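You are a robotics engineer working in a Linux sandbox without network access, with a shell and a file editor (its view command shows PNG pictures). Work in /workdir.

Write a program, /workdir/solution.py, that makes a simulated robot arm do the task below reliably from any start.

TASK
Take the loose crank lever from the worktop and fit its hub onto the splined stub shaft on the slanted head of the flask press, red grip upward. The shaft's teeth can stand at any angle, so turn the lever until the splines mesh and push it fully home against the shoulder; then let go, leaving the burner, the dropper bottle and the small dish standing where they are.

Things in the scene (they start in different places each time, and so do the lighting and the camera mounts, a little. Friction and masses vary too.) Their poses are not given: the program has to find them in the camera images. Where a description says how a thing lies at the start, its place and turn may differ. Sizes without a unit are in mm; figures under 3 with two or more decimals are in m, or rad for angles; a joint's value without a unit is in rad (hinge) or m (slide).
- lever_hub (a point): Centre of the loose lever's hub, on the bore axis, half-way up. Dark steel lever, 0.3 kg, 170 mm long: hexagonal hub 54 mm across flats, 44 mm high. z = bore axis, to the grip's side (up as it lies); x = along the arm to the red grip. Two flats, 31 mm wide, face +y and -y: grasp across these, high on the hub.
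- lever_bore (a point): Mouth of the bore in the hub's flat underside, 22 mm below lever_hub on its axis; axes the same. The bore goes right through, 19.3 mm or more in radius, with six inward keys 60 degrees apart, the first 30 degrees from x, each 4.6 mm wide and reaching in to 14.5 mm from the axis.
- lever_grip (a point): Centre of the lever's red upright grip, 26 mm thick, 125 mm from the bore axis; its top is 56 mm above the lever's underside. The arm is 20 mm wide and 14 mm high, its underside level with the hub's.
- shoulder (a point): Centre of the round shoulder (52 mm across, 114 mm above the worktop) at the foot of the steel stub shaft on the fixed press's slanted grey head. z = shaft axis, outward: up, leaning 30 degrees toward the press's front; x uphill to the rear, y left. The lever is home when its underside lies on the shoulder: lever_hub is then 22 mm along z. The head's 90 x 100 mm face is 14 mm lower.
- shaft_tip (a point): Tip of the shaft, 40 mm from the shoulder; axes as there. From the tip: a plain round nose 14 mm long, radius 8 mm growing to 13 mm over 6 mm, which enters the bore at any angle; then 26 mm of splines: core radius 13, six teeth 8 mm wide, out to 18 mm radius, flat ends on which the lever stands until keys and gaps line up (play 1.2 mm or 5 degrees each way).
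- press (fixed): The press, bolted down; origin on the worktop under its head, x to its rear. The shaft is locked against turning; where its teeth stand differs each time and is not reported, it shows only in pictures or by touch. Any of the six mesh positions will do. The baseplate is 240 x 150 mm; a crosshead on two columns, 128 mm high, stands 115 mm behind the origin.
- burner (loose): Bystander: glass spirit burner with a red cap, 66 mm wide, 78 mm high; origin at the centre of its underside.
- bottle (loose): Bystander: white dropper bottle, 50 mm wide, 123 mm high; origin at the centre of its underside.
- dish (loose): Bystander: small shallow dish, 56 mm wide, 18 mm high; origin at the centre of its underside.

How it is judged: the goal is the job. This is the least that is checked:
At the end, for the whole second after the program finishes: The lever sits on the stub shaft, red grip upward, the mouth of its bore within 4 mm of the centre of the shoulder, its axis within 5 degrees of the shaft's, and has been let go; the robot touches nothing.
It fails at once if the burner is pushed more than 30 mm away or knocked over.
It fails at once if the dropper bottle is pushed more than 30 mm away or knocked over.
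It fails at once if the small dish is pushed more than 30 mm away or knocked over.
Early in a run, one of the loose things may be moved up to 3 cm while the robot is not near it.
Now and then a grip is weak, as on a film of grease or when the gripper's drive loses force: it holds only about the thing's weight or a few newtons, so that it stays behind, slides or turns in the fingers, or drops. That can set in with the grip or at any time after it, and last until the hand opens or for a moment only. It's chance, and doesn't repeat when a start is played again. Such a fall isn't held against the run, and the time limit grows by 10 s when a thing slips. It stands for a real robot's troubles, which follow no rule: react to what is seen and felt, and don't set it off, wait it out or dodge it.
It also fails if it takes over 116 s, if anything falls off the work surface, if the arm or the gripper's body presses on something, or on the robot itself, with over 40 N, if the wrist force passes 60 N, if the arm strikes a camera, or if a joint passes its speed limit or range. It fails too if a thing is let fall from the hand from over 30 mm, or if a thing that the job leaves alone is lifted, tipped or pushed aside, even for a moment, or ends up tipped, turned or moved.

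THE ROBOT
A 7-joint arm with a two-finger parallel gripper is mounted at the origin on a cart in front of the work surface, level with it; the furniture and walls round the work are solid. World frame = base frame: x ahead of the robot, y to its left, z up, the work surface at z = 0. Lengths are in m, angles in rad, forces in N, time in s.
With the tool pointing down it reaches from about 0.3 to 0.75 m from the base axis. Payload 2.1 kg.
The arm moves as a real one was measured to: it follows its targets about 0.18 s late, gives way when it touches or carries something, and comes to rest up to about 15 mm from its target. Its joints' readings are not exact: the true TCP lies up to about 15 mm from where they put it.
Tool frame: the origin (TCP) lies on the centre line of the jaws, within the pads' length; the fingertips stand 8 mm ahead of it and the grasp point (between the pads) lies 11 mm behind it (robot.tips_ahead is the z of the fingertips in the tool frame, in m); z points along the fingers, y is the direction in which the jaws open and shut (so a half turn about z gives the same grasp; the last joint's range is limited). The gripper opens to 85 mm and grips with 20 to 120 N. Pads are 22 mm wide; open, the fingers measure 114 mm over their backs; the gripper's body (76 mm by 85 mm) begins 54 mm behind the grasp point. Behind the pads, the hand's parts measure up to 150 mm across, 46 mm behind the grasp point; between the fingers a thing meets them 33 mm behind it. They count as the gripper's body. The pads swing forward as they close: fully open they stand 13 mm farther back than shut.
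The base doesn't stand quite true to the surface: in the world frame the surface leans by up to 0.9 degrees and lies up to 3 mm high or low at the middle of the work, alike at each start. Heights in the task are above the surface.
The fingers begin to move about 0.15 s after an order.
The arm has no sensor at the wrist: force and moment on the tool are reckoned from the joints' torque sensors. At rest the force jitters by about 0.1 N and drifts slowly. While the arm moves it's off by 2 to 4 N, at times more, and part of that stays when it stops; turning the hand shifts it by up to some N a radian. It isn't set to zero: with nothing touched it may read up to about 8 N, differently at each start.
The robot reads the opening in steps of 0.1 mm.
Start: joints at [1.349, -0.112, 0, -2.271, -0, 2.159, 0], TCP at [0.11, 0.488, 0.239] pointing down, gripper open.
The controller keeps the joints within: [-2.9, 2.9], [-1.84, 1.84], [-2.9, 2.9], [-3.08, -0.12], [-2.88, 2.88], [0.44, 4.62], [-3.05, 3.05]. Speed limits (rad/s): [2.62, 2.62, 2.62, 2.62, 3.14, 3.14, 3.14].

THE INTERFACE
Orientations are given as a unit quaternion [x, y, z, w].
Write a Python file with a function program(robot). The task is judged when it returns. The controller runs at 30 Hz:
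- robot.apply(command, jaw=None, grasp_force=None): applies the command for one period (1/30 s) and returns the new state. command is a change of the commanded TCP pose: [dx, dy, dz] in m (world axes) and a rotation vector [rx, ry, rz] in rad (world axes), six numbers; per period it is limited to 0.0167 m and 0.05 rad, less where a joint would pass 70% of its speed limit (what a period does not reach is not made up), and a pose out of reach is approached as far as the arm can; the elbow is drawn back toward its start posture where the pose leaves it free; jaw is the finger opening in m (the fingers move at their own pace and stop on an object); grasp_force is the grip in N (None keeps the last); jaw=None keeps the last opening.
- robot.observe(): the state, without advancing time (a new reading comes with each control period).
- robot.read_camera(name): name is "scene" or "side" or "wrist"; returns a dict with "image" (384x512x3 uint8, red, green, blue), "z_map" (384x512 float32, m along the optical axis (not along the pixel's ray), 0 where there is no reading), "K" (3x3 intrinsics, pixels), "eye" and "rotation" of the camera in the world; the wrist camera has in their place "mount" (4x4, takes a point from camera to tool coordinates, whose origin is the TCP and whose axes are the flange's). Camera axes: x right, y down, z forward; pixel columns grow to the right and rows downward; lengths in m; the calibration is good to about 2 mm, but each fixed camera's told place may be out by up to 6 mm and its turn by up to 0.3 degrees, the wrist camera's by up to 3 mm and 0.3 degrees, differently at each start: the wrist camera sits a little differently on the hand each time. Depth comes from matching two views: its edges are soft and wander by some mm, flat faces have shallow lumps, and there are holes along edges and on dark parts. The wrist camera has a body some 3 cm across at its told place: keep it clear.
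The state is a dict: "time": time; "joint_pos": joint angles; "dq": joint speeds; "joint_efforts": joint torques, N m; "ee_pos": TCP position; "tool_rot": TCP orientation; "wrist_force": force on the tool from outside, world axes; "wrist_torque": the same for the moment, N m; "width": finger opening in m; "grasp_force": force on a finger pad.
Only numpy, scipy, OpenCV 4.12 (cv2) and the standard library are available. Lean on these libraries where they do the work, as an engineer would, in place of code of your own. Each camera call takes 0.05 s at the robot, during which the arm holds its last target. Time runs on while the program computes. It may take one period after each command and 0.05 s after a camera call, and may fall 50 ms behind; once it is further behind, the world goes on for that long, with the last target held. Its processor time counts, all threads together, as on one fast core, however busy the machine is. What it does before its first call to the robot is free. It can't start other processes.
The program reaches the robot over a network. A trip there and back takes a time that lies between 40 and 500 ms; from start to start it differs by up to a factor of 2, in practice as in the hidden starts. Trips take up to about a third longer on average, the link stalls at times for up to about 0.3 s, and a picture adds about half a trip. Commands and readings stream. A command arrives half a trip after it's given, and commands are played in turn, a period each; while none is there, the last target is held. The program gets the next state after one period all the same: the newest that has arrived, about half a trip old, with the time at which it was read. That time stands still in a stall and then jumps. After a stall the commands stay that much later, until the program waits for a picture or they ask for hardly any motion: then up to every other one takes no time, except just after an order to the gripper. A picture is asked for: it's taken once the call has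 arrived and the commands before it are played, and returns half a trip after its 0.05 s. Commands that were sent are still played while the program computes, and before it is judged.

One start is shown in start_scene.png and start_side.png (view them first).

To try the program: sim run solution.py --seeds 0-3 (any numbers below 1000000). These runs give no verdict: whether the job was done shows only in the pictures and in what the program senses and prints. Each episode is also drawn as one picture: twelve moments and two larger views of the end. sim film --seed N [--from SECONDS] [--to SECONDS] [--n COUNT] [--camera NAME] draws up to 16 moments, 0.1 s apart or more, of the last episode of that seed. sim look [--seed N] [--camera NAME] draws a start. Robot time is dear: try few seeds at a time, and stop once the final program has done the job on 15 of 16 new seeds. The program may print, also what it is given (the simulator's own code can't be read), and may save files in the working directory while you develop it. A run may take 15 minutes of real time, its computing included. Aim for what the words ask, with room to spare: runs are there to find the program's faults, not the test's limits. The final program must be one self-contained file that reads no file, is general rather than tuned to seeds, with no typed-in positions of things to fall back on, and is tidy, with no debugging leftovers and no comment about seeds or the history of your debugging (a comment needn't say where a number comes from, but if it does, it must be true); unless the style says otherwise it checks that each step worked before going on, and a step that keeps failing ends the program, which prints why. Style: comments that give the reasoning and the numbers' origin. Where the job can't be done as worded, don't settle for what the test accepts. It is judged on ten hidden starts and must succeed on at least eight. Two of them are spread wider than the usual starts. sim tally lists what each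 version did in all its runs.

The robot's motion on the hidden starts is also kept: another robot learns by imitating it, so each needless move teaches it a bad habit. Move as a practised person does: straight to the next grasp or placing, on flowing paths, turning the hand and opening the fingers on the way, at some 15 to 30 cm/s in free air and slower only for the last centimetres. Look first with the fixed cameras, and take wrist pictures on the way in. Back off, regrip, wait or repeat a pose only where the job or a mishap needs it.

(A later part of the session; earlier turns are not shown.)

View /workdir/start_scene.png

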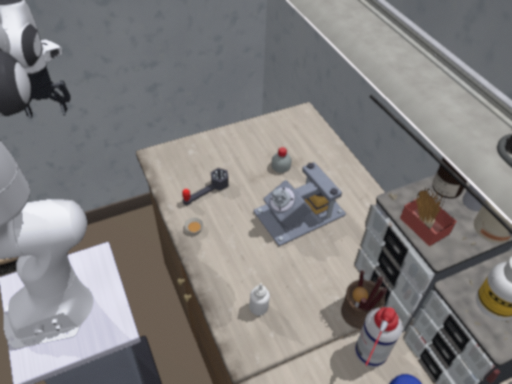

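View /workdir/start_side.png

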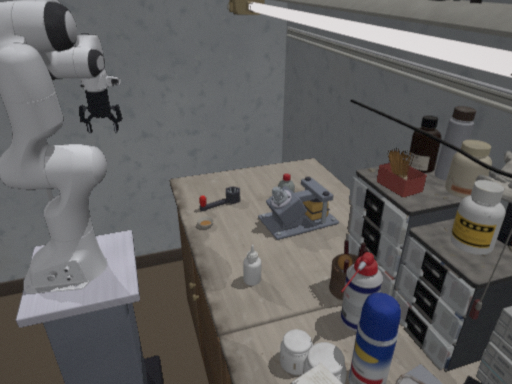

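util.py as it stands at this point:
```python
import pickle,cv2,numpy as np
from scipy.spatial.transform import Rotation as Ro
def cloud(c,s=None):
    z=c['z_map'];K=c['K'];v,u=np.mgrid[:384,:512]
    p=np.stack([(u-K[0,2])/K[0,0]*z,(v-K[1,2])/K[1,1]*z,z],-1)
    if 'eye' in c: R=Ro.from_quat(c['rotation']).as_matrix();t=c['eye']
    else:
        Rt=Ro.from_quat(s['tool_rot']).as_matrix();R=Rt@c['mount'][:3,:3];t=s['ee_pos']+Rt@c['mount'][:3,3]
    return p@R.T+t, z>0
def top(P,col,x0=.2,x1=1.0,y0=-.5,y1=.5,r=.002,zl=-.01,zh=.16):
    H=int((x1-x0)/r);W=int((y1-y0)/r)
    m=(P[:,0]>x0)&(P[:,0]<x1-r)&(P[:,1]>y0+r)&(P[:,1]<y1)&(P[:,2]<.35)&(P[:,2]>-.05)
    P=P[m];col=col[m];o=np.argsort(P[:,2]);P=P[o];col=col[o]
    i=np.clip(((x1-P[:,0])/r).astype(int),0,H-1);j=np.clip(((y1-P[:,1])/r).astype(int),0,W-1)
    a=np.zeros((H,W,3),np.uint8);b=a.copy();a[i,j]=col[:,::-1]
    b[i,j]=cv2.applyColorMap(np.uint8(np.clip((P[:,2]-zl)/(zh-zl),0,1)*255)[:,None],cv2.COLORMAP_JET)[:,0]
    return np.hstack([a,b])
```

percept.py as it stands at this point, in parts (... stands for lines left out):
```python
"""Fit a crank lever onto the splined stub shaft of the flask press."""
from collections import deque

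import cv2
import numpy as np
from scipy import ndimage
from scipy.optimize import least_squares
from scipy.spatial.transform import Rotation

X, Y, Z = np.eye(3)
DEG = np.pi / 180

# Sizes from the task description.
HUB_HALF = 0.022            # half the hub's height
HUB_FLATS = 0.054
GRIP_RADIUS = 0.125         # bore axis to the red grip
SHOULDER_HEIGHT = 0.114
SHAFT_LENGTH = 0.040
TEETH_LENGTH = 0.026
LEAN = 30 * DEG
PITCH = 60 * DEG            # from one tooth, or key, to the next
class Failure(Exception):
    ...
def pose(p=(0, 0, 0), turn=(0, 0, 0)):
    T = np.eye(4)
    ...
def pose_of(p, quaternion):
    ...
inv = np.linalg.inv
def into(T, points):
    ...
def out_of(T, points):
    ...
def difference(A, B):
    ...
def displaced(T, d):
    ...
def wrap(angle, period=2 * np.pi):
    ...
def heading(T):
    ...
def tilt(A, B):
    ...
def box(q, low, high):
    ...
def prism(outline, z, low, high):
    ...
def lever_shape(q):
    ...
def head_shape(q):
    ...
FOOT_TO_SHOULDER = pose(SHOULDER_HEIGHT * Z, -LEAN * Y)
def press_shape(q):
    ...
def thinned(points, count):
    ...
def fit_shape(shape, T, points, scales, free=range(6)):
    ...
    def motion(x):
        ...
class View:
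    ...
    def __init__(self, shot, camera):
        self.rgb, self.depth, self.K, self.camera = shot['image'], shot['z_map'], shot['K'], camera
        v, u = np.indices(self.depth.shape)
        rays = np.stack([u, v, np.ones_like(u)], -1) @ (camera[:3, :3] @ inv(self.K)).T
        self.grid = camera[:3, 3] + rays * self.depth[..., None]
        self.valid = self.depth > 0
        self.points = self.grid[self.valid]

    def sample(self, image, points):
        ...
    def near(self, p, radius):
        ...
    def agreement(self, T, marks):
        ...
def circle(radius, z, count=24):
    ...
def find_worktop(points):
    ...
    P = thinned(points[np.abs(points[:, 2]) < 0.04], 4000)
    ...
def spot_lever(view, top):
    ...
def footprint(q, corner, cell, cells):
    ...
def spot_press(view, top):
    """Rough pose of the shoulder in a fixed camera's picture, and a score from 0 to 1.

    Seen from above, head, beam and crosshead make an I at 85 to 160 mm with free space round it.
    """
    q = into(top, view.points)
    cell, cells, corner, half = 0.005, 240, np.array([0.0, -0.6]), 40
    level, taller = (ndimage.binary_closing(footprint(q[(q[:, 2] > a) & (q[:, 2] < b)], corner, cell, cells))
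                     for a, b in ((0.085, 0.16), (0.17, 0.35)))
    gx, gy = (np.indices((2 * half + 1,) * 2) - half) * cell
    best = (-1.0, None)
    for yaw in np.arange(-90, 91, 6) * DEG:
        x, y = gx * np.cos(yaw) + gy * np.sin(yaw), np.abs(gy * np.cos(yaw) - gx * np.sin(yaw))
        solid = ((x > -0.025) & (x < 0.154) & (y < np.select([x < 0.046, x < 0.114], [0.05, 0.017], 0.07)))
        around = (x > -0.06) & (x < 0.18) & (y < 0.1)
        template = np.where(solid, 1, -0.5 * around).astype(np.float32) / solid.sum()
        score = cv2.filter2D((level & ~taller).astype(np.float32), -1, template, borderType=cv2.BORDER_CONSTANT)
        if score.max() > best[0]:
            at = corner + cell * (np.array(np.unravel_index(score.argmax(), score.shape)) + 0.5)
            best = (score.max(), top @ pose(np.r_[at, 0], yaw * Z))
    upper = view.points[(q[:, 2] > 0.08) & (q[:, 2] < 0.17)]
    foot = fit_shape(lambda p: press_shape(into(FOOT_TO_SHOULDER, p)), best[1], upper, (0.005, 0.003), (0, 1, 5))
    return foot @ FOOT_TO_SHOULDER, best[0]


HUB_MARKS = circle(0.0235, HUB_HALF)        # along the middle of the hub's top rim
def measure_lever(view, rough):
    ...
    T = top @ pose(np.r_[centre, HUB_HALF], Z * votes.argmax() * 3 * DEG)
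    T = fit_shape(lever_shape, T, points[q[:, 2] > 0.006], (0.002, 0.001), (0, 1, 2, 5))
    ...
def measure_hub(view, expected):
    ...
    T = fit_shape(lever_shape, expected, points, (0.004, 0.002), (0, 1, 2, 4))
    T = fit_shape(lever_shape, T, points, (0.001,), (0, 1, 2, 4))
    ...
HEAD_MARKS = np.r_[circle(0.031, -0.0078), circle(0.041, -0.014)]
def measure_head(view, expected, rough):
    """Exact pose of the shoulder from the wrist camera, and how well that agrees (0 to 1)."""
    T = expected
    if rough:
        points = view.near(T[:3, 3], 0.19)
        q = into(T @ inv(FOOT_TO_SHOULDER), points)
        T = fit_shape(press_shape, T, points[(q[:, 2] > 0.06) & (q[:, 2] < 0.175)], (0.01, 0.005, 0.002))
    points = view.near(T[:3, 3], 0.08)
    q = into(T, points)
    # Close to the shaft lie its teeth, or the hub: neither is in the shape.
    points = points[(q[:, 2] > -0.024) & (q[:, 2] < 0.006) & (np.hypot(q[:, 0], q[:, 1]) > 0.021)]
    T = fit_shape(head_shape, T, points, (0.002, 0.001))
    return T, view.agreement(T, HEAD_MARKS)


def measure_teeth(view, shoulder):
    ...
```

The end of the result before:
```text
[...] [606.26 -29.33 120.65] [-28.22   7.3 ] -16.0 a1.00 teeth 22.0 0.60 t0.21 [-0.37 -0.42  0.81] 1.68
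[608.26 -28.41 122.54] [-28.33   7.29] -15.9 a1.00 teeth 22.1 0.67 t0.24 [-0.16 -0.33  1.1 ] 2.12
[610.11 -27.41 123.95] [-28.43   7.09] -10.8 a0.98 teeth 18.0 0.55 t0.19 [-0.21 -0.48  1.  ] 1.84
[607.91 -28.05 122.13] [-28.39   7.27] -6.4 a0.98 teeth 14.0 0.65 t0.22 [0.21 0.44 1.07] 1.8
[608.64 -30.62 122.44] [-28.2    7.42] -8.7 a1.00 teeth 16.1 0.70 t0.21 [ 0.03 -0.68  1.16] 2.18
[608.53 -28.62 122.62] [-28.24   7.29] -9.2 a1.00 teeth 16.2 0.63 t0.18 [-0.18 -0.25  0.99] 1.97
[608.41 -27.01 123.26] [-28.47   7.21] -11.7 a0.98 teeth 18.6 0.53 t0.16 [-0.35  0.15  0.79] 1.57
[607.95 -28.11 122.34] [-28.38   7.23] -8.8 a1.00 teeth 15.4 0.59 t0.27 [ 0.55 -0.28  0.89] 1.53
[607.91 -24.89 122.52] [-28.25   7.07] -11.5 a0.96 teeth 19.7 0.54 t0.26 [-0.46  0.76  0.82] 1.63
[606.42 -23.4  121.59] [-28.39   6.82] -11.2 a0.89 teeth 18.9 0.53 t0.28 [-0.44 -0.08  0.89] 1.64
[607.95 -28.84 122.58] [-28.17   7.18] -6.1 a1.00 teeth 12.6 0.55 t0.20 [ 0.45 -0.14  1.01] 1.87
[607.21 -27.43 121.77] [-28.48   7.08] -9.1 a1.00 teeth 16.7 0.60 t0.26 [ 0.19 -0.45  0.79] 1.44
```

```bash
cd /workdir; python3 -c "
from util import *
log,pics=pickle.load(open('data/p0.pkl','rb'))
r=[]
for c,s in pics[:2]:
    P,m=cloud(c,s);m&=P[...,2]<.07;r.append(top(P[m],c['image'][m],.3,.6,.2,.5,.0007,-.01,.07));print(s['ee_pos'])
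cv2.imwrite('t.png',np.vstack(r))"; sim film --seed 0 --help >/dev/null
```

View /workdir/t.png

View /workdir/pics/film_2_0.png

```text
[0.37637098 0.3580419  0.15842   ]
[0.38173293 0.36305605 0.09708949]
```

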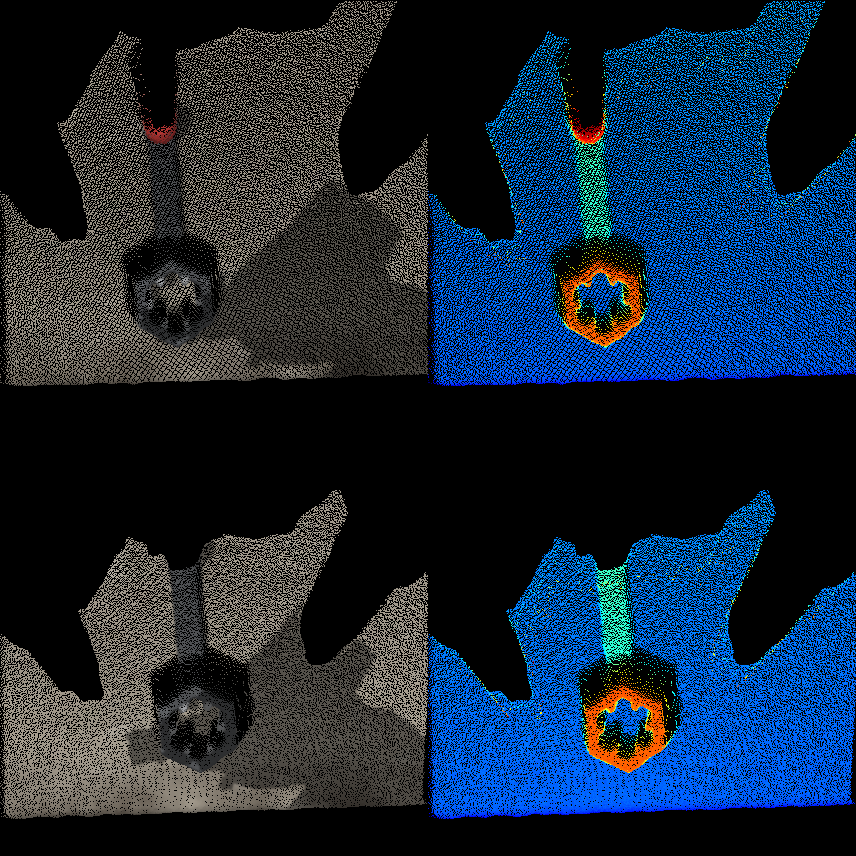

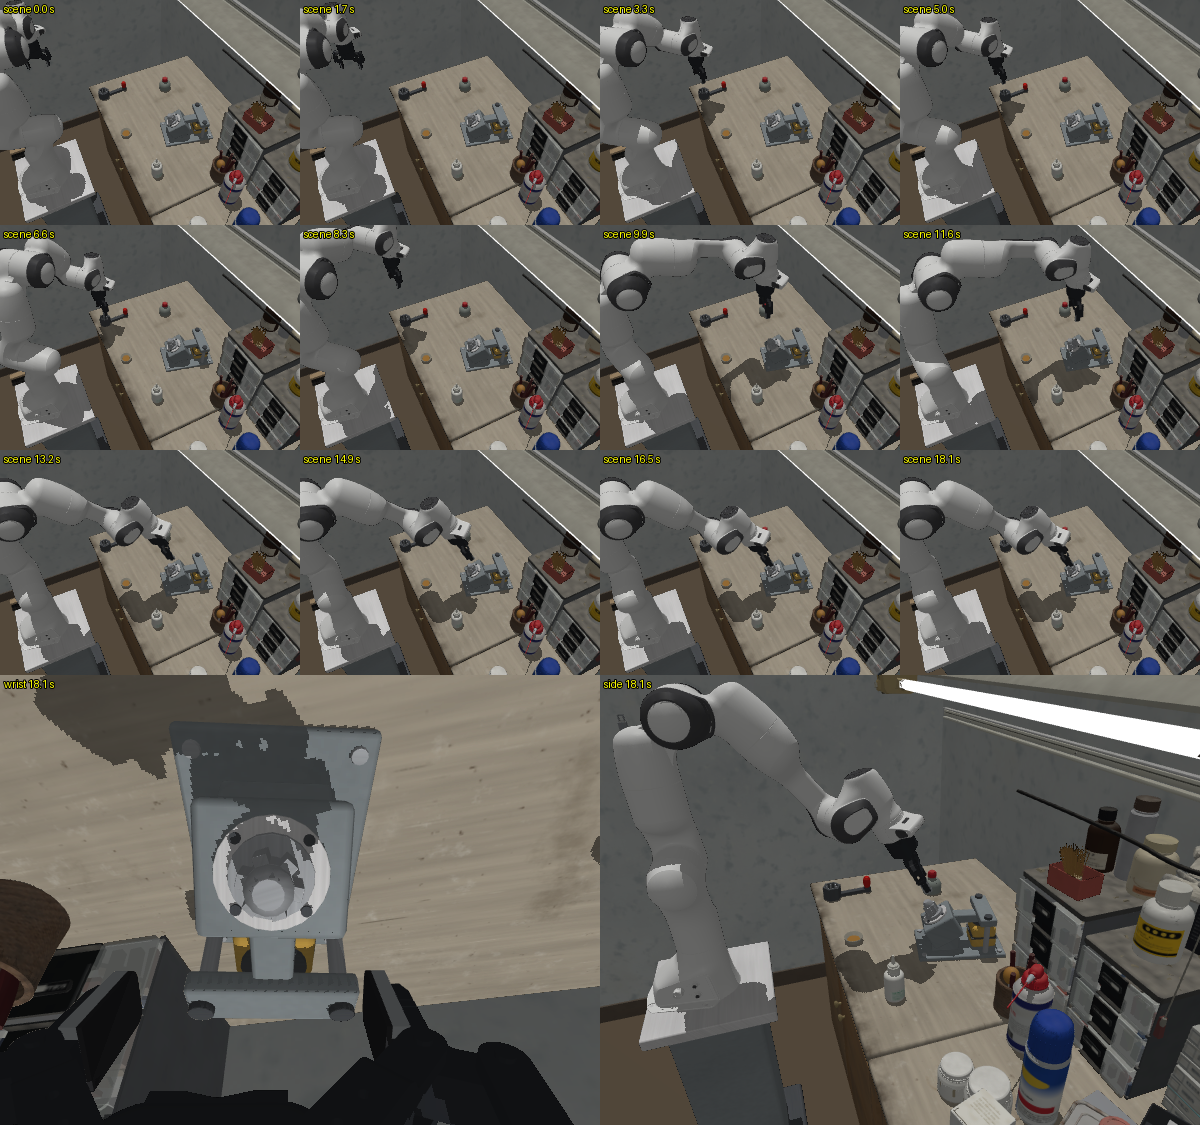

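```bash
cd /workdir; python3 - <<'E'
s=open('percept.py').read()
s=s.replace('''        v, u = np.indices(self.depth.shape)
        rays = np.stack([u, v, np.ones_like(u)], -1) @ (camera[:3, :3] @ inv(self.K)).T
        self.grid = camera[:3, 3] + rays * self.depth[..., None]
''','''        v, u = np.indices(self.depth.shape, dtype=np.float32)
        scaled = np.dstack([u * self.depth, v * self.depth, self.depth])
        self.grid = cv2.transform(scaled, np.c_[camera[:3, :3] @ inv(self.K), camera[:3, 3]])
''')
s=s.replace("0.005, 240, np.array([0.0, -0.6]), 40","0.008, 150, np.array([0.0, -0.6]), 25").replace("np.arange(-90, 91, 6)","np.arange(-90, 91, 9)")
s=s.replace('''    T = fit_shape(head_shape, T, points, (0.002, 0.001))
''','''    T = fit_shape(head_shape, T, points, (0.002, 0.001), range(6 if rough else 3))
''')
open('percept.py','w').write(s)
E
cat > motion.py <<'E'


# -------------------------------------------------------------------- moving

PERIOD = 1 / 30
LAG = 0.18                  # the arm follows its targets this late
CRUISE = 0.27               # m/s in free air
SPIN = 1.0                  # rad/s; a command may turn by 1.5 at most
FINGERS_DOWN = pose(turn=np.pi * X)
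REACH = np.array([1, 1, 1, 0.2, 0.2, 0.2])      # weighs a turn like the shift it makes 0.2 m away


def ease(u):
    u = np.clip(u, 0, 1)
    return u * u * (3 - 2 * u)


def lean_and_yaw(T):
    """Split a tool pose into the fingers' lean from straight down and the hand's yaw.

    The yaw is counted within half a turn of the hand's bearing from the base, as the last
    joint is, so that blending two yaws never winds that joint through its stop.
    """
    axis = np.cross(-Z, T[:3, 2])
    lean = axis / np.sinc(tilt(T, FINGERS_DOWN) / np.pi)
    bearing = np.arctan2(T[1, 3], T[0, 3])
    return np.r_[lean, bearing + wrap(heading(pose(turn=-lean) @ T) - bearing)]


class Arm:
    """Streams tool poses to the robot and trims away the steady miss of its compliant joints."""

    def __init__(self, robot):
        self.robot, self.state = robot, robot.observe()
        self.goal = self.sent = self.tool
        self.trim = np.zeros(6)
        self.history = deque([self.sent] * 45, maxlen=45)
        self.trips = []
        self.watch = None       # called after each period; raises to break off a move

    @property
    def tool(self):
        return pose_of(self.state['ee_pos'], self.state['tool_rot'])

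    @property
    def delay(self):
        """Periods from giving a command to seeing its effect."""
        return int(np.clip((np.median(self.trips) + LAG) / PERIOD, 6, 30))

    def step(self, goal, trim=True, **gripper):
        if trim:
            self.learn_trim()
        self.goal = goal
        d = difference(displaced(goal, self.trim), self.sent)
        # Stay inside the limits of one command, so that self.sent remains the controller's target.
        d /= max(1, np.linalg.norm(d[:3]) / 0.014, np.linalg.norm(d[3:]) / 0.045)
        self.state = self.robot.apply(d, **gripper)
        self.sent = displaced(self.sent, d)
        self.history.append(self.sent)
        if self.watch:
            self.watch()

    def learn_trim(self):
        """Compare the reading with the command it answers, so that the link's delay cannot cause hunting.

        That command is the best match among those of about the right age. At speed the
        comparison says more about inertia than about the steady miss, and counts for less.
        """
        past = np.array(self.history)[-self.delay - 8:-self.delay + 4]
        tool = self.tool
        misses = np.c_[past[:, :3, 3] - tool[:3, 3],
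                       Rotation.from_matrix(past[:, :3, :3] @ tool[:3, :3].T).as_rotvec()]
        change = misses[np.linalg.norm((misses - self.trim) * REACH, axis=1).argmin()] - self.trim
        speed = np.linalg.norm((misses[0] - misses[-1]) * REACH) / (len(past) * PERIOD)
        limit = np.repeat([0.02, 3 * DEG], 3)       # a little over the 15 mm it is said to miss by
        self.trim = np.clip(self.trim + change * 0.1 / (1 + (speed / 0.08) ** 2), -limit, limit)

    def move(self, goal, via=(), speed=CRUISE, turn_from=0.0, **gripper):
        """One smooth move on the Bezier curve with the control points via.

        The hand turns on the way, beginning after the share turn_from of the time.
        """
        knots = np.array([self.goal[:3, 3], *via, goal[:3, 3]])
        curve = BPoly(knots[:, None], [0, 1])(np.linspace(0, 1, 100))
        along = np.r_[0, np.cumsum(np.linalg.norm(np.diff(curve, axis=0), axis=1))]
        first, last = lean_and_yaw(self.goal), lean_and_yaw(goal)
        # An eased turn peaks at 1.5 times its mean rate.
        turning = 1.5 * np.linalg.norm(last - first) / (1.25 * SPIN) / (1 - turn_from)
        duration = max(along[-1] / speed + 0.55, turning)
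        t = np.arange(1, int(duration / PERIOD) + 1) * PERIOD
        progress = np.cumsum(ease(t / 0.45) * ease((t[-1] + PERIOD - t) / 0.65))
        for u, share in zip(t / t[-1], progress / progress[-1]):
            angles = first + (last - first) * ease((u - turn_from) / (1 - turn_from))
            p = [np.interp(share * along[-1], along, c) for c in curve.T]
            self.step(pose(p, angles[:3]) @ pose(turn=angles[3] * Z) @ FINGERS_DOWN, **gripper)

    def hold(self, seconds, trim=False, **gripper):
        for _ in range(round(seconds / PERIOD)):
            self.step(self.goal, trim, **gripper)

    def look(self, camera='wrist'):
        if camera == 'wrist':
            self.hold(2 * LAG)      # the picture must fit the pose that is read just after it
        asked = self.state['time']
        shot = self.robot.read_camera(camera)
        self.state = self.robot.observe()
        # A picture takes one and a half trips and 0.05 s.
        self.trips.append((self.state['time'] - asked - 0.05) / 1.5)
        self.history.extend([self.sent] * self.delay)
        if camera == 'wrist':
            return View(shot, self.tool @ shot['mount'])
        return View(shot, pose_of(shot['eye'], shot['rotation']))


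# ------------------------------------------------------------------- the job

OPEN = 0.085
GRIP_FORCE = 80             # the arm's weight twists the hub between the pads, so grip firmly
LEAD = 0.014


class Job:
    def __init__(self, robot):
        self.arm = Arm(robot)

    def run(self):
        self.survey()
        self.pick()
        self.carry()
        self.line_up()
        self.push_home()
        self.let_go()

    def survey(self):
        view = self.arm.look('scene')
        top = find_worktop(view.near(0.55 * X, 0.45))
        self.shoulder, s = spot_press(view, top)
        self.lever, s2 = spot_lever(view, top)
        print('survey', s, s2, self.shoulder[:3, 3], heading(self.shoulder) / DEG, self.lever[:3, 3], heading(self.lever) / DEG)
        flipped = abs(wrap(heading(self.lever) - 30 * DEG)) > 100 * DEG
        self.grasp = pose(turn=np.pi * flipped * Z) @ FINGERS_DOWN
        self.bearing = 135 * DEG * flipped

    def pick(self):
        arm = self.arm
        above = self.lever @ pose(0.065 * Z) @ self.grasp
        arm.move(above, [above[:3, 3] + 0.1 * Z], jaw=OPEN)
        self.lever = measure_lever(arm.look(), self.lever)
        print('lever', self.lever[:3, 3], heading(self.lever) / DEG)
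        goal = self.lever @ self.grasp
        arm.move(goal, [goal[:3, 3] + 0.05 * Z], speed=0.1)
        arm.hold(0.1, True)
        widths = deque(maxlen=5)
        for _ in range(90):
            arm.step(arm.goal, False, jaw=0.0, grasp_force=GRIP_FORCE)
            widths.append(arm.state['width'])
            if max(widths) < 0.07 and np.ptp(widths) < 0.0005 and arm.state['grasp_force'] > 10:
                break
        self.held = inv(arm.tool) @ self.lever
        print('grip', arm.state['width'], arm.state['grasp_force'], self.held[:3, 3] * 1e3)
        self.held = inv(self.grasp)

    def tool_for(self, height, twist, side=(0, 0)):
        """Tool pose that has the bore's mouth this high above the shoulder."""
        return self.shoulder @ pose((*side, height + HUB_HALF), twist * Z) @ inv(self.held)

    def carry(self):
        arm = self.arm
        goal = self.tool_for(SHAFT_LENGTH + 0.06, self.bearing, (0.055, 0))
        start = arm.goal[:3, 3]
        arm.move(goal, [start + 0.2 * Z, start + 0.27 * Z], turn_from=0.3)

    def line_up(self):
        arm = self.arm
        view = arm.look()
        hub, a = measure_hub(view, arm.tool @ self.held)
        print('held', a, difference(inv(self.held) @ inv(arm.tool) @ hub, np.eye(4)) / np.repeat([1e-3, DEG], 3))
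        self.held = inv(arm.tool) @ hub
        old = self.shoulder
        self.shoulder, a = measure_head(view, self.shoulder, True)
        tooth, b = measure_teeth(view, self.shoulder)
        print('head', a, into(old, self.shoulder[:3, 3]) * 1e3, tilt(old, self.shoulder) / DEG, 'tooth', tooth / DEG, b)
        # The first key lies half a pitch from the arm, so the arm must point along a tooth.
        self.twist = self.bearing + wrap(tooth - self.bearing, PITCH)
        goal = self.tool_for(SHAFT_LENGTH + 0.008, self.twist)
        arm.move(goal, [goal[:3, 3] + 0.035 * self.shoulder[:3, 2]], speed=0.1)
        view = arm.look()
        hub, a = measure_hub(view, arm.tool @ self.held)
        print('held2', a, difference(inv(self.held) @ inv(arm.tool) @ hub, np.eye(4)) / np.repeat([1e-3, DEG], 3))
        self.held = inv(arm.tool) @ hub
        old = self.shoulder
        self.shoulder, a = measure_head(view, self.shoulder, False)
        print('head2', a, into(old, self.shoulder[:3, 3]) * 1e3)

    def mouth(self):
        return inv(self.shoulder) @ self.arm.tool @ self.held @ pose(-HUB_HALF * Z)

    def push_home(self):
        arm = self.arm
        arm.move(self.tool_for(SHAFT_LENGTH + 0.002, self.twist), speed=0.1)
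        level = SHAFT_LENGTH + 0.002
        heights = deque(maxlen=arm.delay + 6)
        f0 = arm.state['wrist_force']
        wig = 0
        for i in range(450):
            m = self.mouth()
            h = m[2, 3]
            heights.append(h)
            if i % 3 == 0:
                print('%.2f lvl %.1f' % (arm.state['time'], level * 1e3), m[:3, 3] * 1e3, m[:2, 2] / DEG, '%.1f' % (wrap(heading(m) - self.twist) / DEG), (arm.state['wrist_force'] - f0) @ self.shoulder[:3, :3], arm.trim[:3] @ self.shoulder[:3, :3] * 1e3, wig)
            if h > SHAFT_LENGTH - 0.002 and level > SHAFT_LENGTH and np.hypot(*m[:2, 3]) > 0.0035 and i < 60:
                heights.clear()
            else:
                level = max(level - 0.03 * PERIOD, h - LEAD, -LEAD)
            stalled = len(heights) == heights.maxlen and heights[0] - h < 0.001
            if stalled and h < 0.005:
                break
            if stalled and not wig:
                wig, h0 = 1, h
            tw, side = self.twist, (0, 0)
            if wig:
                wig += 1
                t = wig * PERIOD
                tw = self.twist + min(4 + 3 * t, 20) * DEG * np.sin(t * 2)
                side = 0.004 * min(t, 1) * np.array([np.cos(5 * t), np.sin(5 * t)])
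                if h < h0 - 0.004:
                    wig = 0
                    self.twist += wrap(heading(m) - self.twist)
            arm.step(self.tool_for(level, tw, side), h > SHAFT_LENGTH - 0.004)

    def gap(self, view, lever):
        hub, a = measure_hub(view, lever)
        head, b = measure_head(view, self.shoulder, False)
        print('gap', a, b, into(head, out_of(hub, -HUB_HALF * Z)) * 1e3, tilt(hub, head) / DEG)
        return hub

    def let_go(self):
        arm = self.arm
        hub = self.gap(arm.look(), arm.tool @ self.held)
        arm.move(arm.tool, jaw=OPEN)
        arm.hold(0.3)
        arm.move(arm.goal @ pose(-0.07 * Z), speed=0.15)
        self.gap(arm.look(), hub)


def program(robot):
    try:
        Job(robot).run()
    except Failure as why:
        print('Stopped:', why)
E
sed -i 's/^from scipy.optimize/from scipy.interpolate import BPoly\nfrom scipy.optimize/' percept.py
cat > rec.py <<'E'


import pickle, os, traceback
np.set_printoptions(precision=2, suppress=True, linewidth=200)
_program = program
class Rec:
    def __init__(s, r): s.r=r; s.log=[]; s.pics=[]; s.tips_ahead=r.tips_ahead
    def observe(s): return s.r.observe()
    def apply(s, d, **k):
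        st=s.r.apply(d, **k); s.log.append((np.array(d),k,st)); return st
    def read_camera(s, n):
        c=s.r.read_camera(n); s.pics.append((n,c,s.r.observe())); return c
def program(robot):
    r=Rec(robot)
    try: _program(r)
    except Exception: print(traceback.format_exc())
    k=len(os.listdir('data')); print('saved', k)
    pickle.dump((r.log,r.pics),open(f'data/r{k}.pkl','wb'))
E
cat percept.py motion.py rec.py > dev.py; sim run dev.py --seeds 0
```

```text
seed 0: ran (34.66 s, 0.59 s of it while the program computed)
  peaks (forces smoothed over 0.04 s; joint_speed as a share of its limit): {'wrist_N': 52.58, 'joint_speed': 0.5}
  printed:
    survey 0.7405063 0.5214652152028425 [ 0.6  -0.03  0.12] -14.641673494309307 [0.38 0.36 0.03] 10.003453607395985
    lever [0.39 0.38 0.03] 4.836843332113595
    grip 0.053789 11.048068106174469 [0.42 0.45 2.62]
    held 0.23076923076923078 [ 9.62 -1.49 15.01  0.    4.9   0.  ]
    head 1.0 [11.43  0.05  0.41] 1.5755187081102642 tooth 18.51188510680879 0.6479813414094228
    held2 0.2727272727272727 [-2.53 -4.6  12.21  0.    1.94 -0.  ]
    head2 0.8181818181818182 [-8.26  4.58  0.79]
    13.68 lvl 42.0 [  0.62 -11.4   60.92] [1.35 0.92] 0.7 [0. 0. 0.] [ 4.34  2.02 -2.37] 0
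    13.80 lvl 42.0 [ 0.04 -9.14 58.48] [0.98 0.8 ] 0.8 [1.1  0.33 0.66] [ 4.63  1.82 -2.32] 0
    13.90 lvl 42.0 [-1.36 -6.48 54.82] [0.6  0.69] 0.9 [-0.57  0.75  1.14] [ 5.21  1.65 -2.31] 0
    14.02 lvl 42.0 [-2.45 -5.56 52.92] [0.06 0.45] 0.9 [0.75 0.58 2.62] [ 5.83  1.55 -2.43] 0
    14.12 lvl 42.0 [-2.53 -5.76 52.72] [-0.35  0.28] 0.7 [-3.1  -1.82  8.91] [ 6.4   1.66 -2.72] 0
    14.22 lvl 42.0 [-2.6  -5.89 52.66] [-0.53  0.14] 0.5 [-3.42 -2.5  10.9 ] [ 6.89  1.89 -3.1 ] 0
    14.28 lvl 42.0 [-2.65 -5.85 52.7 ] [-0.53  0.08] 0.3 [-3.01 -2.98  9.69] [ 7.1   2.75 -4.46] 0
    14.38 lvl 42.0 [-2.66 -5.87 52.7 ] [-0.52  0.03] 0.3 [-3.04 -2.7   9.65] [ 7.11  3.91 -6.3 ] 0
    14.49 lvl 42.0 [-2.59 -5.92 52.73] [-0.51 -0.02] 0.2 [-2.8  -2.7   9.27] [ 7.16  4.93 -8.03] 0
    14.59 lvl 42.0 [-2.62 -5.9  52.69] [-0.49 -0.07] 0.1 [-3.89 -3.07  9.45] [ 7.32  5.65 -9.36] 0
    14.69 lvl 42.0 [-2.35 -5.98 52.53] [-0.41 -0.16] -0.4 [-8.89 -4.29 16.06] [  7.47   6.15 -10.32] 0
    14.81 lvl 42.0 [-2.27 -5.95 52.45] [-0.22 -0.27] -0.9 [-9.02 -5.46 20.58] [  7.61   6.5  -11.01] 0
    14.91 lvl 42.0 [-2.26 -5.93 52.39] [-0.11 -0.33] -1.0 [-9.39 -6.28 22.2 ] [  7.8    6.74 -11.55] 0
    15.02 lvl 42.0 [-2.26 -5.88 52.44] [-0.1  -0.37] -1.1 [-9.51 -6.49 20.98] [  8.     6.92 -11.97] 0
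    15.12 lvl 42.0 [-2.22 -5.87 52.48] [-0.1  -0.41] -1.1 [-9.38 -6.83 20.4 ] [  8.27   7.11 -12.41] 0
    15.20 lvl 42.0 [-2.24 -5.86 52.45] [-0.09 -0.44] -1.1 [-9.25 -7.38 21.09] [  8.53   7.47 -13.08] 0
    15.29 lvl 42.0 [-2.27 -5.82 52.45] [-0.07 -0.48] -1.2 [-9.04 -7.5  21.23] [  8.72   8.03 -14.07] 0
    15.39 lvl 42.0 [-2.27 -5.84 52.44] [-0.07 -0.51] -1.2 [-9.35 -7.9  21.42] [  8.89   8.71 -15.26] 0
    15.51 lvl 42.0 [-2.24 -5.83 52.4 ] [-0.07 -0.52] -1.3 [-10.66  -8.52  22.87] [  9.05   9.4  -16.49] 0
    15.60 lvl 42.0 [-2.23 -5.84 52.41] [-0.07 -0.52] -1.3 [-10.64  -8.85  23.21] [  9.2   10.04 -17.64] 0
    15.69 lvl 42.0 [-2.2  -5.79 52.39] [-0.08 -0.49] -1.2 [-10.47  -8.18  23.78] [  9.34  10.6  -18.66] 0
    15.79 lvl 39.0 [-2.19 -5.78 52.36] [-0.09 -0.45] -1.0 [-11.24  -7.89  24.5 ] [  9.43  11.06 -19.51] 0
    15.83 lvl 38.4 [-2.22 -5.76 52.35] [-0.1  -0.44] -0.9 [-11.71  -8.56  25.7 ] [  9.1   11.32 -19.97] 0
    15.90 lvl 38.3 [-2.2  -5.74 52.32] [-0.11 -0.4 ] -0.7 [-12.22  -8.36  26.98] [  8.81  11.53 -20.35] 0
    16.02 lvl 38.3 [-2.16 -5.72 52.28] [-0.13 -0.35] -0.6 [-12.63  -8.8   29.51] [  8.54  11.75 -20.72] 0
    16.21 lvl 38.3 [-2.13 -5.63 52.23] [-0.16 -0.29] -0.5 [-13.78  -9.66  32.75] [  8.22  12.01 -21.14] 0
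    16.27 lvl 38.2 [-2.18 -5.69 52.16] [-0.16 -0.27] -0.5 [-13.94  -9.79  34.18] [  7.85  12.32 -21.64] 0
    16.38 lvl 38.1 [-2.16 -5.64 52.12] [-0.17 -0.23] -0.5 [-15.1  -10.67  37.45] [  7.43  12.68 -22.19] 0
    16.49 lvl 38.1 [-2.16 -5.59 52.13] [-0.2 -0.2] -0.4 [-14.28 -10.44  37.52] [  6.98  13.07 -22.79] 2
    16.59 lvl 38.1 [-2.18 -5.57 52.1 ] [-0.23 -0.16] -0.3 [-14.35 -10.67  38.63] [  6.48  13.44 -23.48] 5
    16.68 lvl 38.1 [-2.18 -5.59 52.07] [-0.24 -0.13] -0.2 [-15.05 -10.71  39.22] [  5.71  13.74 -24.65] 8
    16.78 lvl 38.1 [-2.2  -5.57 52.04] [-0.26 -0.11] -0.2 [-15.42 -10.98  39.51] [  4.98  14.02 -25.78] 11
    16.92 lvl 38.0 [-2.22 -5.53 52.02] [-0.28 -0.08] -0.1 [-14.97 -11.48  40.72] [  4.87  14.25 -25.86] 14
    17.02 lvl 38.0 [-2.17 -5.54 52.03] [-0.31 -0.05] -0.1 [-14.99 -11.99  41.49] [  4.83  14.47 -25.83] 17
    17.12 lvl 38.0 [-2.27 -5.47 52.01] [-0.33 -0.01] 0.1 [-13.61 -11.78  41.64] [  4.79  14.69 -25.8 ] 20
    17.22 lvl 38.0 [-2.25 -5.41 52.04] [-0.39  0.09] 0.7 [-13.31 -11.97  41.58] [  4.75  14.9  -25.77] 23
    17.27 lvl 38.0 [-2.33 -5.33 52.04] [-0.43  0.16] 1.1 [-11.02 -12.13  39.9 ] [  4.71  15.14 -25.74] 26
    17.38 lvl 38.0 [-2.37 -5.25 52.05] [-0.56  0.36] 1.9 [-10.16 -12.3   39.75] [  4.66  15.41 -25.7 ] 29
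    17.52 lvl 38.1 [-2.43 -5.14 52.06] [-0.72  0.56] 3.1 [-10.35 -12.37  37.52] [  4.6   15.75 -25.66] 32
    17.61 lvl 38.1 [-2.4  -5.09 52.15] [-0.79  0.63] 3.8 [-10.39  -9.89  34.33] [  4.52  16.2  -25.6 ] 35
    17.71 lvl 38.2 [-2.36 -5.05 52.19] [-0.85  0.7 ] 4.5 [-9.21 -8.53 32.93] [  4.42  16.72 -25.53] 38
    17.81 lvl 38.2 [-2.32 -5.07 52.21] [-0.87  0.74] 5.1 [-9.36 -7.34 32.52] [  4.34  17.18 -25.47] 41
    17.85 lvl 38.2 [-2.32 -5.04 52.2 ] [-0.88  0.76] 5.2 [-9.69 -6.85 32.21] [  4.29  17.45 -25.44] 44
    17.95 lvl 38.2 [-2.25 -5.08 52.2 ] [-0.89  0.79] 5.6 [-9.11 -7.09 32.35] [  4.29  17.43 -25.44] 47
    18.12 lvl 38.2 [-1.93 -5.07 52.12] [-0.87  0.79] 5.7 [-14.94  -9.32  39.15] [  4.36  17.07 -25.49] 50
    18.22 lvl 38.1 [-1.94 -4.99 52.02] [-0.74  0.74] 5.3 [-17.31 -12.14  43.96] [  4.45  16.57 -25.55] 53
    18.24 lvl 38.0 [-1.91 -5.   52.  ] [-0.7   0.72] 5.1 [-17.97 -12.76  45.91] [  4.54  16.05 -25.62] 56
    18.34 lvl 38.0 [-1.94 -4.89 51.99] [-0.56  0.64] 4.3 [-16.79 -14.6   45.42] [  4.59  15.8  -25.65] 59
    18.50 lvl 38.0 [-1.93 -4.86 52.02] [-0.41  0.56] 3.5 [-15.25 -14.17  46.64] [  4.56  15.96 -25.63] 62
    18.60 lvl 38.0 [-1.99 -5.   52.02] [-0.36  0.47] 2.7 [-14.86 -14.1   44.68] [  4.45  16.55 -25.56] 65
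    18.67 lvl 38.0 [-2.05 -5.04 52.  ] [-0.33  0.38] 1.9 [-15.52 -13.13  44.53] [  4.28  17.5  -25.43] 68
    18.75 lvl 38.0 [-2.14 -5.2  51.98] [-0.29  0.27] 0.6 [-15.09 -13.58  44.67] [  4.08  18.6  -25.29] 71
    18.88 lvl 38.0 [-2.25 -5.46 51.95] [-0.23  0.07] -1.5 [-12.85 -13.48  43.99] [  3.89  19.65 -25.15] 74
    18.98 lvl 38.0 [-2.3  -5.7  51.95] [-0.18 -0.1 ] -3.1 [-13.92 -12.51  43.14] [  3.75  20.39 -25.06] 77
    19.08 lvl 37.9 [-2.36 -5.87 51.94] [-0.15 -0.25] -4.4 [-12.66 -11.75  42.88] [  3.68  20.78 -25.01] 80
    19.20 lvl 37.9 [-2.36 -5.99 51.92] [-0.13 -0.36] -5.7 [-14.79 -11.38  44.34] [  3.69  20.74 -25.01] 83
    19.30 lvl 37.9 [-2.25 -5.97 51.92] [-0.06 -0.45] -6.6 [-17.23 -13.08  45.55] [  3.78  20.23 -25.08] 86
    19.38 lvl 37.9 [-2.21 -5.92 51.93] [ 0.01 -0.46] -7.2 [-17.99 -14.26  45.56] [  3.92  19.47 -25.18] 89
    19.45 lvl 37.9 [-2.21 -5.85 51.93] [ 0.08 -0.42] -7.8 [-16.76 -14.12  46.16] [  4.05  18.76 -25.27] 92
    19.61 lvl 38.0 [-2.15 -5.64 51.99] [ 0.09 -0.18] -8.5 [-15.64 -13.66  46.21] [  4.12  18.39 -25.32] 95
    19.71 lvl 38.0 [-2.2  -5.47 52.  ] [0.03 0.02] -8.4 [-15.43 -15.03  46.84] [  4.09  18.54 -25.3 ] 98
    19.82 lvl 38.0 [-2.2  -5.34 52.02] [-0.04  0.25] -8.1 [-15.07 -16.15  45.98] [  3.97  19.2  -25.21] 101
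    19.92 lvl 38.0 [-2.2  -5.27 52.02] [-0.08  0.43] -7.3 [-13.89 -15.77  45.16] [  3.79  20.17 -25.09] 104
    19.95 lvl 38.0 [-2.19 -5.26 52.03] [-0.09  0.48] -7.0 [-14.37 -15.73  45.35] [  3.57  21.41 -24.92] 107
    20.05 lvl 38.1 [-2.3  -5.17 52.13] [-0.17  0.65] -5.5 [ -8.85 -12.27  38.64] [  3.39  22.39 -24.8 ] 110
    20.20 lvl 38.2 [-2.16 -5.17 52.23] [-0.38  0.98] -2.7 [-8.15 -9.58 32.35] [  3.27  23.01 -24.72] 113
    20.29 lvl 38.2 [-2.06 -4.96 52.27] [-0.49  1.17] -0.6 [-8.58 -9.32 31.76] [  3.23  23.22 -24.69] 116
    20.40 lvl 38.3 [-1.97 -4.84 52.25] [-0.5   1.24] 1.9 [-8.33 -8.85 32.13] [  3.27  23.05 -24.71] 119
    20.50 lvl 38.3 [-1.89 -4.63 52.27] [-0.47  1.14] 4.5 [-9.38 -8.57 31.66] [  3.35  22.61 -24.77] 122
    20.57 lvl 38.3 [-1.85 -4.51 52.26] [-0.45  1.07] 6.5 [-10.51  -8.36  32.93] [  3.45  22.05 -24.84] 125
    20.71 lvl 38.2 [-1.53 -4.12 52.21] [-0.33  0.97] 9.5 [-15.72 -10.13  38.22] [  3.56  21.46 -24.92] 128
    20.79 lvl 38.2 [-1.4  -3.89 52.26] [-0.25  0.88] 11.0 [-15.79 -11.27  38.52] [  3.63  21.06 -24.97] 131
    20.89 lvl 38.3 [-1.36 -3.72 52.25] [-0.2   0.89] 12.4 [-16.33 -11.94  39.05] [  3.67  20.85 -25.  ] 134
    21.01 lvl 38.3 [-1.37 -3.51 52.28] [-0.22  0.94] 13.3 [-14.88 -11.15  38.03] [  3.64  21.01 -24.98] 137
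    21.10 lvl 38.3 [-1.41 -3.52 52.25] [-0.22  0.95] 13.4 [-14.53 -11.41  38.19] [  3.51  21.7  -24.89] 140
    21.20 lvl 38.3 [-1.41 -3.57 52.27] [-0.22  0.95] 13.4 [-14.01 -11.29  38.28] [  3.29  22.91 -24.73] 143
    21.28 lvl 38.3 [-1.61 -3.56 52.23] [-0.19  0.89] 12.9 [-11.53  -9.46  37.  ] [  3.16  23.64 -24.64] 146
    21.35 lvl 38.2 [-1.77 -3.79 52.23] [-0.16  0.81] 12.0 [-8.26 -9.36 34.69] [  3.1   23.97 -24.59] 149
    21.45 lvl 38.3 [-1.81 -4.03 52.26] [-0.14  0.61] 10.3 [-9.36 -7.61 31.78] [  3.08  24.09 -24.58] 152
    21.60 lvl 38.2 [-1.92 -4.53 52.22] [-0.01  0.2 ] 6.6 [-8.19 -9.16 31.63] [  3.1   23.96 -24.59] 155
    21.71 lvl 38.2 [-1.95 -4.8  52.14] [ 0.1  -0.05] 3.7 [-10.17  -9.9   35.46] [  3.15  23.67 -24.63] 158
    21.77 lvl 38.1 [-2.   -4.93 52.07] [ 0.16 -0.21] 1.8 [-10.34 -10.81  38.79] [  3.21  23.38 -24.67] 161
    21.88 lvl 38.0 [-1.88 -5.11 52.  ] [ 0.22 -0.44] -1.2 [-14.92 -14.81  44.67] [  3.25  23.16 -24.7 ] 164
    22.01 lvl 38.0 [-1.82 -5.32 51.96] [ 0.33 -0.69] -5.6 [-17.25 -15.14  47.36] [  3.26  23.06 -24.71] 167
    22.12 lvl 38.0 [-1.86 -5.41 51.98] [ 0.37 -0.68] -9.2 [-16.87 -15.92  46.31] [  3.25  23.15 -24.7 ] 170
    22.15 lvl 38.0 [-1.89 -5.37 51.98] [ 0.37 -0.66] -10.3 [-16.61 -15.96  46.4 ] [  3.2   23.43 -24.66] 173
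    22.15 lvl 38.0 [-1.89 -5.37 51.98] [ 0.37 -0.66] -10.3 [-16.61 -15.96  46.4 ] [  3.14  23.75 -24.62] 176
    22.31 lvl 38.0 [-2.03 -5.36 52.01] [ 0.24 -0.48] -14.6 [-15.42 -16.47  46.21] [  3.05  24.24 -24.56] 179
    22.48 lvl 38.0 [-2.22 -5.42 52.01] [ 0.07 -0.29] -17.8 [-15.01 -17.14  45.67] [  3.05  24.24 -24.56] 182
    22.58 lvl 38.0 [-2.27 -5.42 52.02] [ 0.01 -0.24] -18.7 [-14.5  -17.47  45.05] [  3.05  24.24 -24.56] 185
    22.69 lvl 38.0 [-2.33 -5.45 52.01] [ 0.   -0.23] -19.0 [-14.34 -17.21  44.06] [  3.05  24.24 -24.56] 188
    22.81 lvl 38.0 [-2.39 -5.49 52.04] [-0.01 -0.22] -18.9 [-12.47 -15.55  42.36] [  3.05  24.24 -24.56] 191
    22.91 lvl 38.1 [-2.44 -5.54 52.12] [-0.07 -0.17] -18.5 [ -9.25 -14.19  37.82] [  3.05  24.24 -24.56] 194
    23.01 lvl 38.1 [-2.33 -5.49 52.15] [-0.13 -0.02] -17.3 [ -9.57 -14.36  37.71] [  3.05  24.24 -24.56] 197
    23.09 lvl 38.1 [-2.19 -5.33 52.16] [-0.14  0.2 ] -15.5 [ -9.94 -14.09  37.8 ] [  3.05  24.24 -24.56] 200
    23.19 lvl 38.2 [-1.94 -5.14 52.27] [-0.14  0.44] -12.8 [-12.33 -11.67  34.9 ] [  3.06  24.19 -24.56] 203
    23.25 lvl 38.3 [-1.83 -5.03 52.28] [-0.13  0.58] -10.9 [-10.28 -12.38  32.53] [  3.07  24.11 -24.57] 206
    23.33 lvl 38.3 [-1.7  -4.69 52.3 ] [-0.11  0.73] -8.0 [ -9.92 -12.24  32.36] [  3.09  24.02 -24.58] 209
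    23.43 lvl 38.3 [-1.6  -4.36 52.32] [-0.1   0.86] -4.5 [-10.48 -11.93  33.1 ] [  3.09  24.   -24.59] 212
    23.62 lvl 38.3 [-1.44 -3.56 52.33] [-0.12  1.04] 2.8 [-10.5  -12.06  32.02] [  3.07  24.12 -24.57] 215
    23.68 lvl 38.3 [-1.4  -3.25 52.35] [-0.15  1.07] 5.2 [-10.33 -11.19  33.46] [  3.05  24.24 -24.56] 218
    23.76 lvl 38.3 [-1.43 -3.05 52.33] [-0.18  1.09] 7.6 [ -8.06 -10.29  32.23] [  3.05  24.24 -24.56] 221
    23.85 lvl 38.3 [-1.41 -2.71 52.38] [-0.23  1.07] 10.3 [ -8.17 -10.38  30.62] [  3.05  24.24 -24.56] 224
    23.99 lvl 38.4 [-1.55 -2.4  52.33] [-0.3   0.97] 13.8 [-8.52 -9.87 30.63] [  3.05  24.24 -24.56] 227
    24.06 lvl 38.4 [-1.49 -2.31 52.37] [-0.33  0.88] 15.0 [-8.71 -9.84 30.85] [  3.05  24.24 -24.56] 230
    24.06 lvl 38.4 [-1.49 -2.31 52.37] [-0.33  0.88] 15.0 [-8.71 -9.84 30.85] [  3.12  23.86 -24.61] 233
    24.31 lvl 38.4 [-1.5  -2.33 52.37] [-0.3   0.52] 17.4 [-9.   -8.8  31.64] [  3.26  23.08 -24.71] 236
    24.41 lvl 38.4 [-1.48 -2.43 52.35] [-0.25  0.38] 17.3 [-9.55 -8.85 32.79] [  3.36  22.55 -24.78] 239
    24.47 lvl 38.3 [-1.33 -2.46 52.32] [-0.21  0.31] 17.1 [-13.27  -9.58  35.64] [  3.42  22.22 -24.82] 242
    24.53 lvl 38.2 [-1.25 -2.49 52.25] [-0.14  0.2 ] 16.8 [-15.9   -9.59  38.92] [  3.46  22.   -24.85] 245
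    24.69 lvl 38.3 [-1.21 -2.59 52.27] [ 0.02 -0.07] 15.0 [-16.37 -10.67  39.48] [  3.47  21.93 -24.86] 248
    24.82 lvl 38.3 [-1.33 -2.83 52.23] [ 0.21 -0.39] 11.9 [-13.8  -12.46  38.41] [  3.45  22.03 -24.84] 251
    24.88 lvl 38.1 [-1.37 -2.97 52.11] [ 0.31 -0.52] 9.8 [-15.74 -14.46  44.79] [  3.4   22.3  -24.81] 254
    24.96 lvl 38.1 [-1.32 -3.2  52.06] [ 0.41 -0.69] 7.3 [-15.81 -15.35  46.02] [  3.32  22.73 -24.75] 257
    25.10 lvl 38.1 [-1.41 -3.69 52.04] [ 0.49 -0.91] 2.1 [-14.62 -14.76  45.18] [  3.23  23.24 -24.69] 260
    25.20 lvl 38.0 [-1.47 -4.   52.01] [ 0.43 -0.91] -1.6 [-15.19 -14.97  45.7 ] [  3.14  23.73 -24.62] 263
    25.30 lvl 38.0 [-1.54 -4.21 51.99] [ 0.36 -0.94] -5.2 [-14.88 -14.07  45.54] [  3.06  24.17 -24.57] 266
    25.41 lvl 38.0 [-1.63 -4.48 51.96] [ 0.31 -1.02] -8.8 [-13.14 -14.22  44.36] [  3.05  24.24 -24.56] 269
    25.47 lvl 38.0 [-1.65 -4.62 51.96] [ 0.29 -1.09] -10.5 [-14.35 -14.87  44.74] [  3.05  24.24 -24.56] 272
    25.57 lvl 38.0 [-1.68 -4.8  51.96] [ 0.25 -1.19] -12.9 [-14.57 -15.17  44.34] [  3.08  24.06 -24.58] 275
    25.72 lvl 38.0 [-1.65 -4.89 51.97] [ 0.24 -1.33] -15.5 [-16.06 -14.88  47.22] [  3.17  23.55 -24.65] 278
    25.78 lvl 38.0 [-1.64 -4.93 51.96] [ 0.29 -1.35] -16.3 [-15.85 -15.07  46.85] [  3.28  22.98 -24.72] 281
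    25.78 lvl 38.0 [-1.64 -4.93 51.96] [ 0.29 -1.35] -16.3 [-15.85 -15.07  46.85] [  3.33  22.69 -24.76] 284
    26.01 lvl 38.0 [-1.61 -4.63 51.99] [ 0.31 -1.11] -17.0 [-16.04 -16.97  47.3 ] [  3.32  22.77 -24.75] 287
    26.11 lvl 38.0 [-1.6  -4.46 52.03] [ 0.24 -0.85] -16.8 [-15.46 -18.1   46.39] [  3.26  23.1  -24.7 ] 290
    26.20 lvl 38.1 [-1.61 -4.18 52.05] [ 0.18 -0.56] -15.8 [-16.01 -19.27  45.14] [  3.16  23.62 -24.64] 293
    26.30 lvl 38.1 [-1.6  -4.06 52.1 ] [ 0.13 -0.27] -14.1 [-13.06 -17.3   41.8 ] [  3.06  24.19 -24.56] 296
    26.35 lvl 38.1 [-1.68 -4.01 52.16] [ 0.08 -0.14] -13.0 [ -8.93 -15.66  37.72] [  3.05  24.24 -24.56] 299
    26.47 lvl 38.2 [-1.55 -3.8  52.26] [-0.1   0.24] -9.8 [ -7.21 -13.38  33.65] [  3.05  24.24 -24.56] 302
    26.57 lvl 38.3 [-1.52 -3.65 52.31] [-0.28  0.61] -6.6 [ -7.65 -11.33  31.2 ] [  3.05  24.24 -24.56] 305
    26.69 lvl 38.3 [-1.41 -3.37 52.33] [-0.41  0.92] -2.4 [-8.11 -9.61 30.99] [  3.05  24.24 -24.56] 308
    26.82 lvl 38.3 [-1.37 -3.05 52.32] [-0.36  0.86] 2.1 [-7.87 -9.51 31.6 ] [  3.06  24.17 -24.57] 311
    26.92 lvl 38.3 [-1.27 -2.78 52.32] [-0.32  0.71] 6.0 [-9.41 -8.56 31.42] [  3.11  23.88 -24.6 ] 314
    26.92 lvl 38.3 [-1.27 -2.78 52.32] [-0.32  0.71] 6.0 [-9.41 -8.56 31.42] [  3.2   23.41 -24.66] 317
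    26.92 lvl 38.3 [-1.27 -2.78 52.32] [-0.32  0.71] 6.0 [-9.41 -8.56 31.42] [  3.3   22.84 -24.74] 320
    27.15 lvl 38.3 [-0.86 -1.95 52.31] [-0.13  0.37] 13.3 [-14.53 -10.44  37.84] [  3.39  22.36 -24.8 ] 323
    27.24 lvl 38.3 [-0.84 -1.67 52.34] [-0.06  0.31] 15.3 [-14.72  -9.56  37.19] [  3.43  22.17 -24.83] 326
    27.41 lvl 38.3 [-0.82 -1.23 52.34] [-0.09  0.42] 17.4 [-14.33 -10.9   39.42] [  3.39  22.4  -24.8 ] 329
    27.50 lvl 38.3 [-0.88 -1.21 52.32] [-0.09  0.43] 17.6 [-14.03 -11.18  40.1 ] [  3.28  22.95 -24.72] 332
    27.60 lvl 38.3 [-0.98 -1.18 52.29] [-0.08  0.42] 17.5 [-13.79 -10.83  39.87] [  3.17  23.6  -24.64] 335
    27.70 lvl 38.3 [-1.23 -1.36 52.29] [-0.03  0.33] 16.6 [-8.79 -9.62 36.52] [  3.06  24.17 -24.57] 338
    27.81 lvl 38.4 [-1.27 -1.65 52.39] [-0.01  0.17] 15.0 [-7.89 -8.67 31.14] [  3.05  24.24 -24.56] 341
    27.90 lvl 38.4 [-1.3  -1.94 52.35] [ 0.03 -0.02] 13.2 [-7.67 -7.64 31.18] [  3.05  24.24 -24.56] 344
    28.01 lvl 38.3 [-1.3 -2.3 52.2] [ 0.11 -0.19] 10.3 [-9.41 -8.65 35.78] [  3.06  24.19 -24.56] 347
    28.11 lvl 38.1 [-1.22 -2.65 52.13] [ 0.23 -0.42] 7.1 [-10.69 -10.22  40.05] [  3.1   23.98 -24.59] 350
    28.22 lvl 38.1 [-1.03 -2.97 52.07] [ 0.32 -0.64] 3.5 [-14.68 -12.84  43.94] [  3.15  23.67 -24.63] 353
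    28.32 lvl 38.0 [-0.96 -3.2  52.04] [ 0.36 -0.77] 0.1 [-15.69 -13.7   45.24] [  3.21  23.33 -24.67] 356
    28.42 lvl 38.0 [-1.   -3.31 52.04] [ 0.35 -0.76] -3.2 [-17.1  -14.74  46.28] [  3.27  23.05 -24.71] 359
    28.42 lvl 38.0 [-1.   -3.31 52.04] [ 0.35 -0.76] -3.2 [-17.1  -14.74  46.28] [  3.28  22.95 -24.72] 362
    28.42 lvl 38.0 [-1.   -3.31 52.04] [ 0.35 -0.76] -3.2 [-17.1  -14.74  46.28] [  3.24  23.17 -24.7 ] 365
    gap 0.0 0.8181818181818182 [ 3.37 -3.38 77.19] 18.784200874169535
    gap 0.0 0.8541666666666666 [-10.77  -7.32  99.26] 7.932197211618114
    saved 3
seed 0 drawn, picture: /workdir/pics/film_4_0.png
1 run
```

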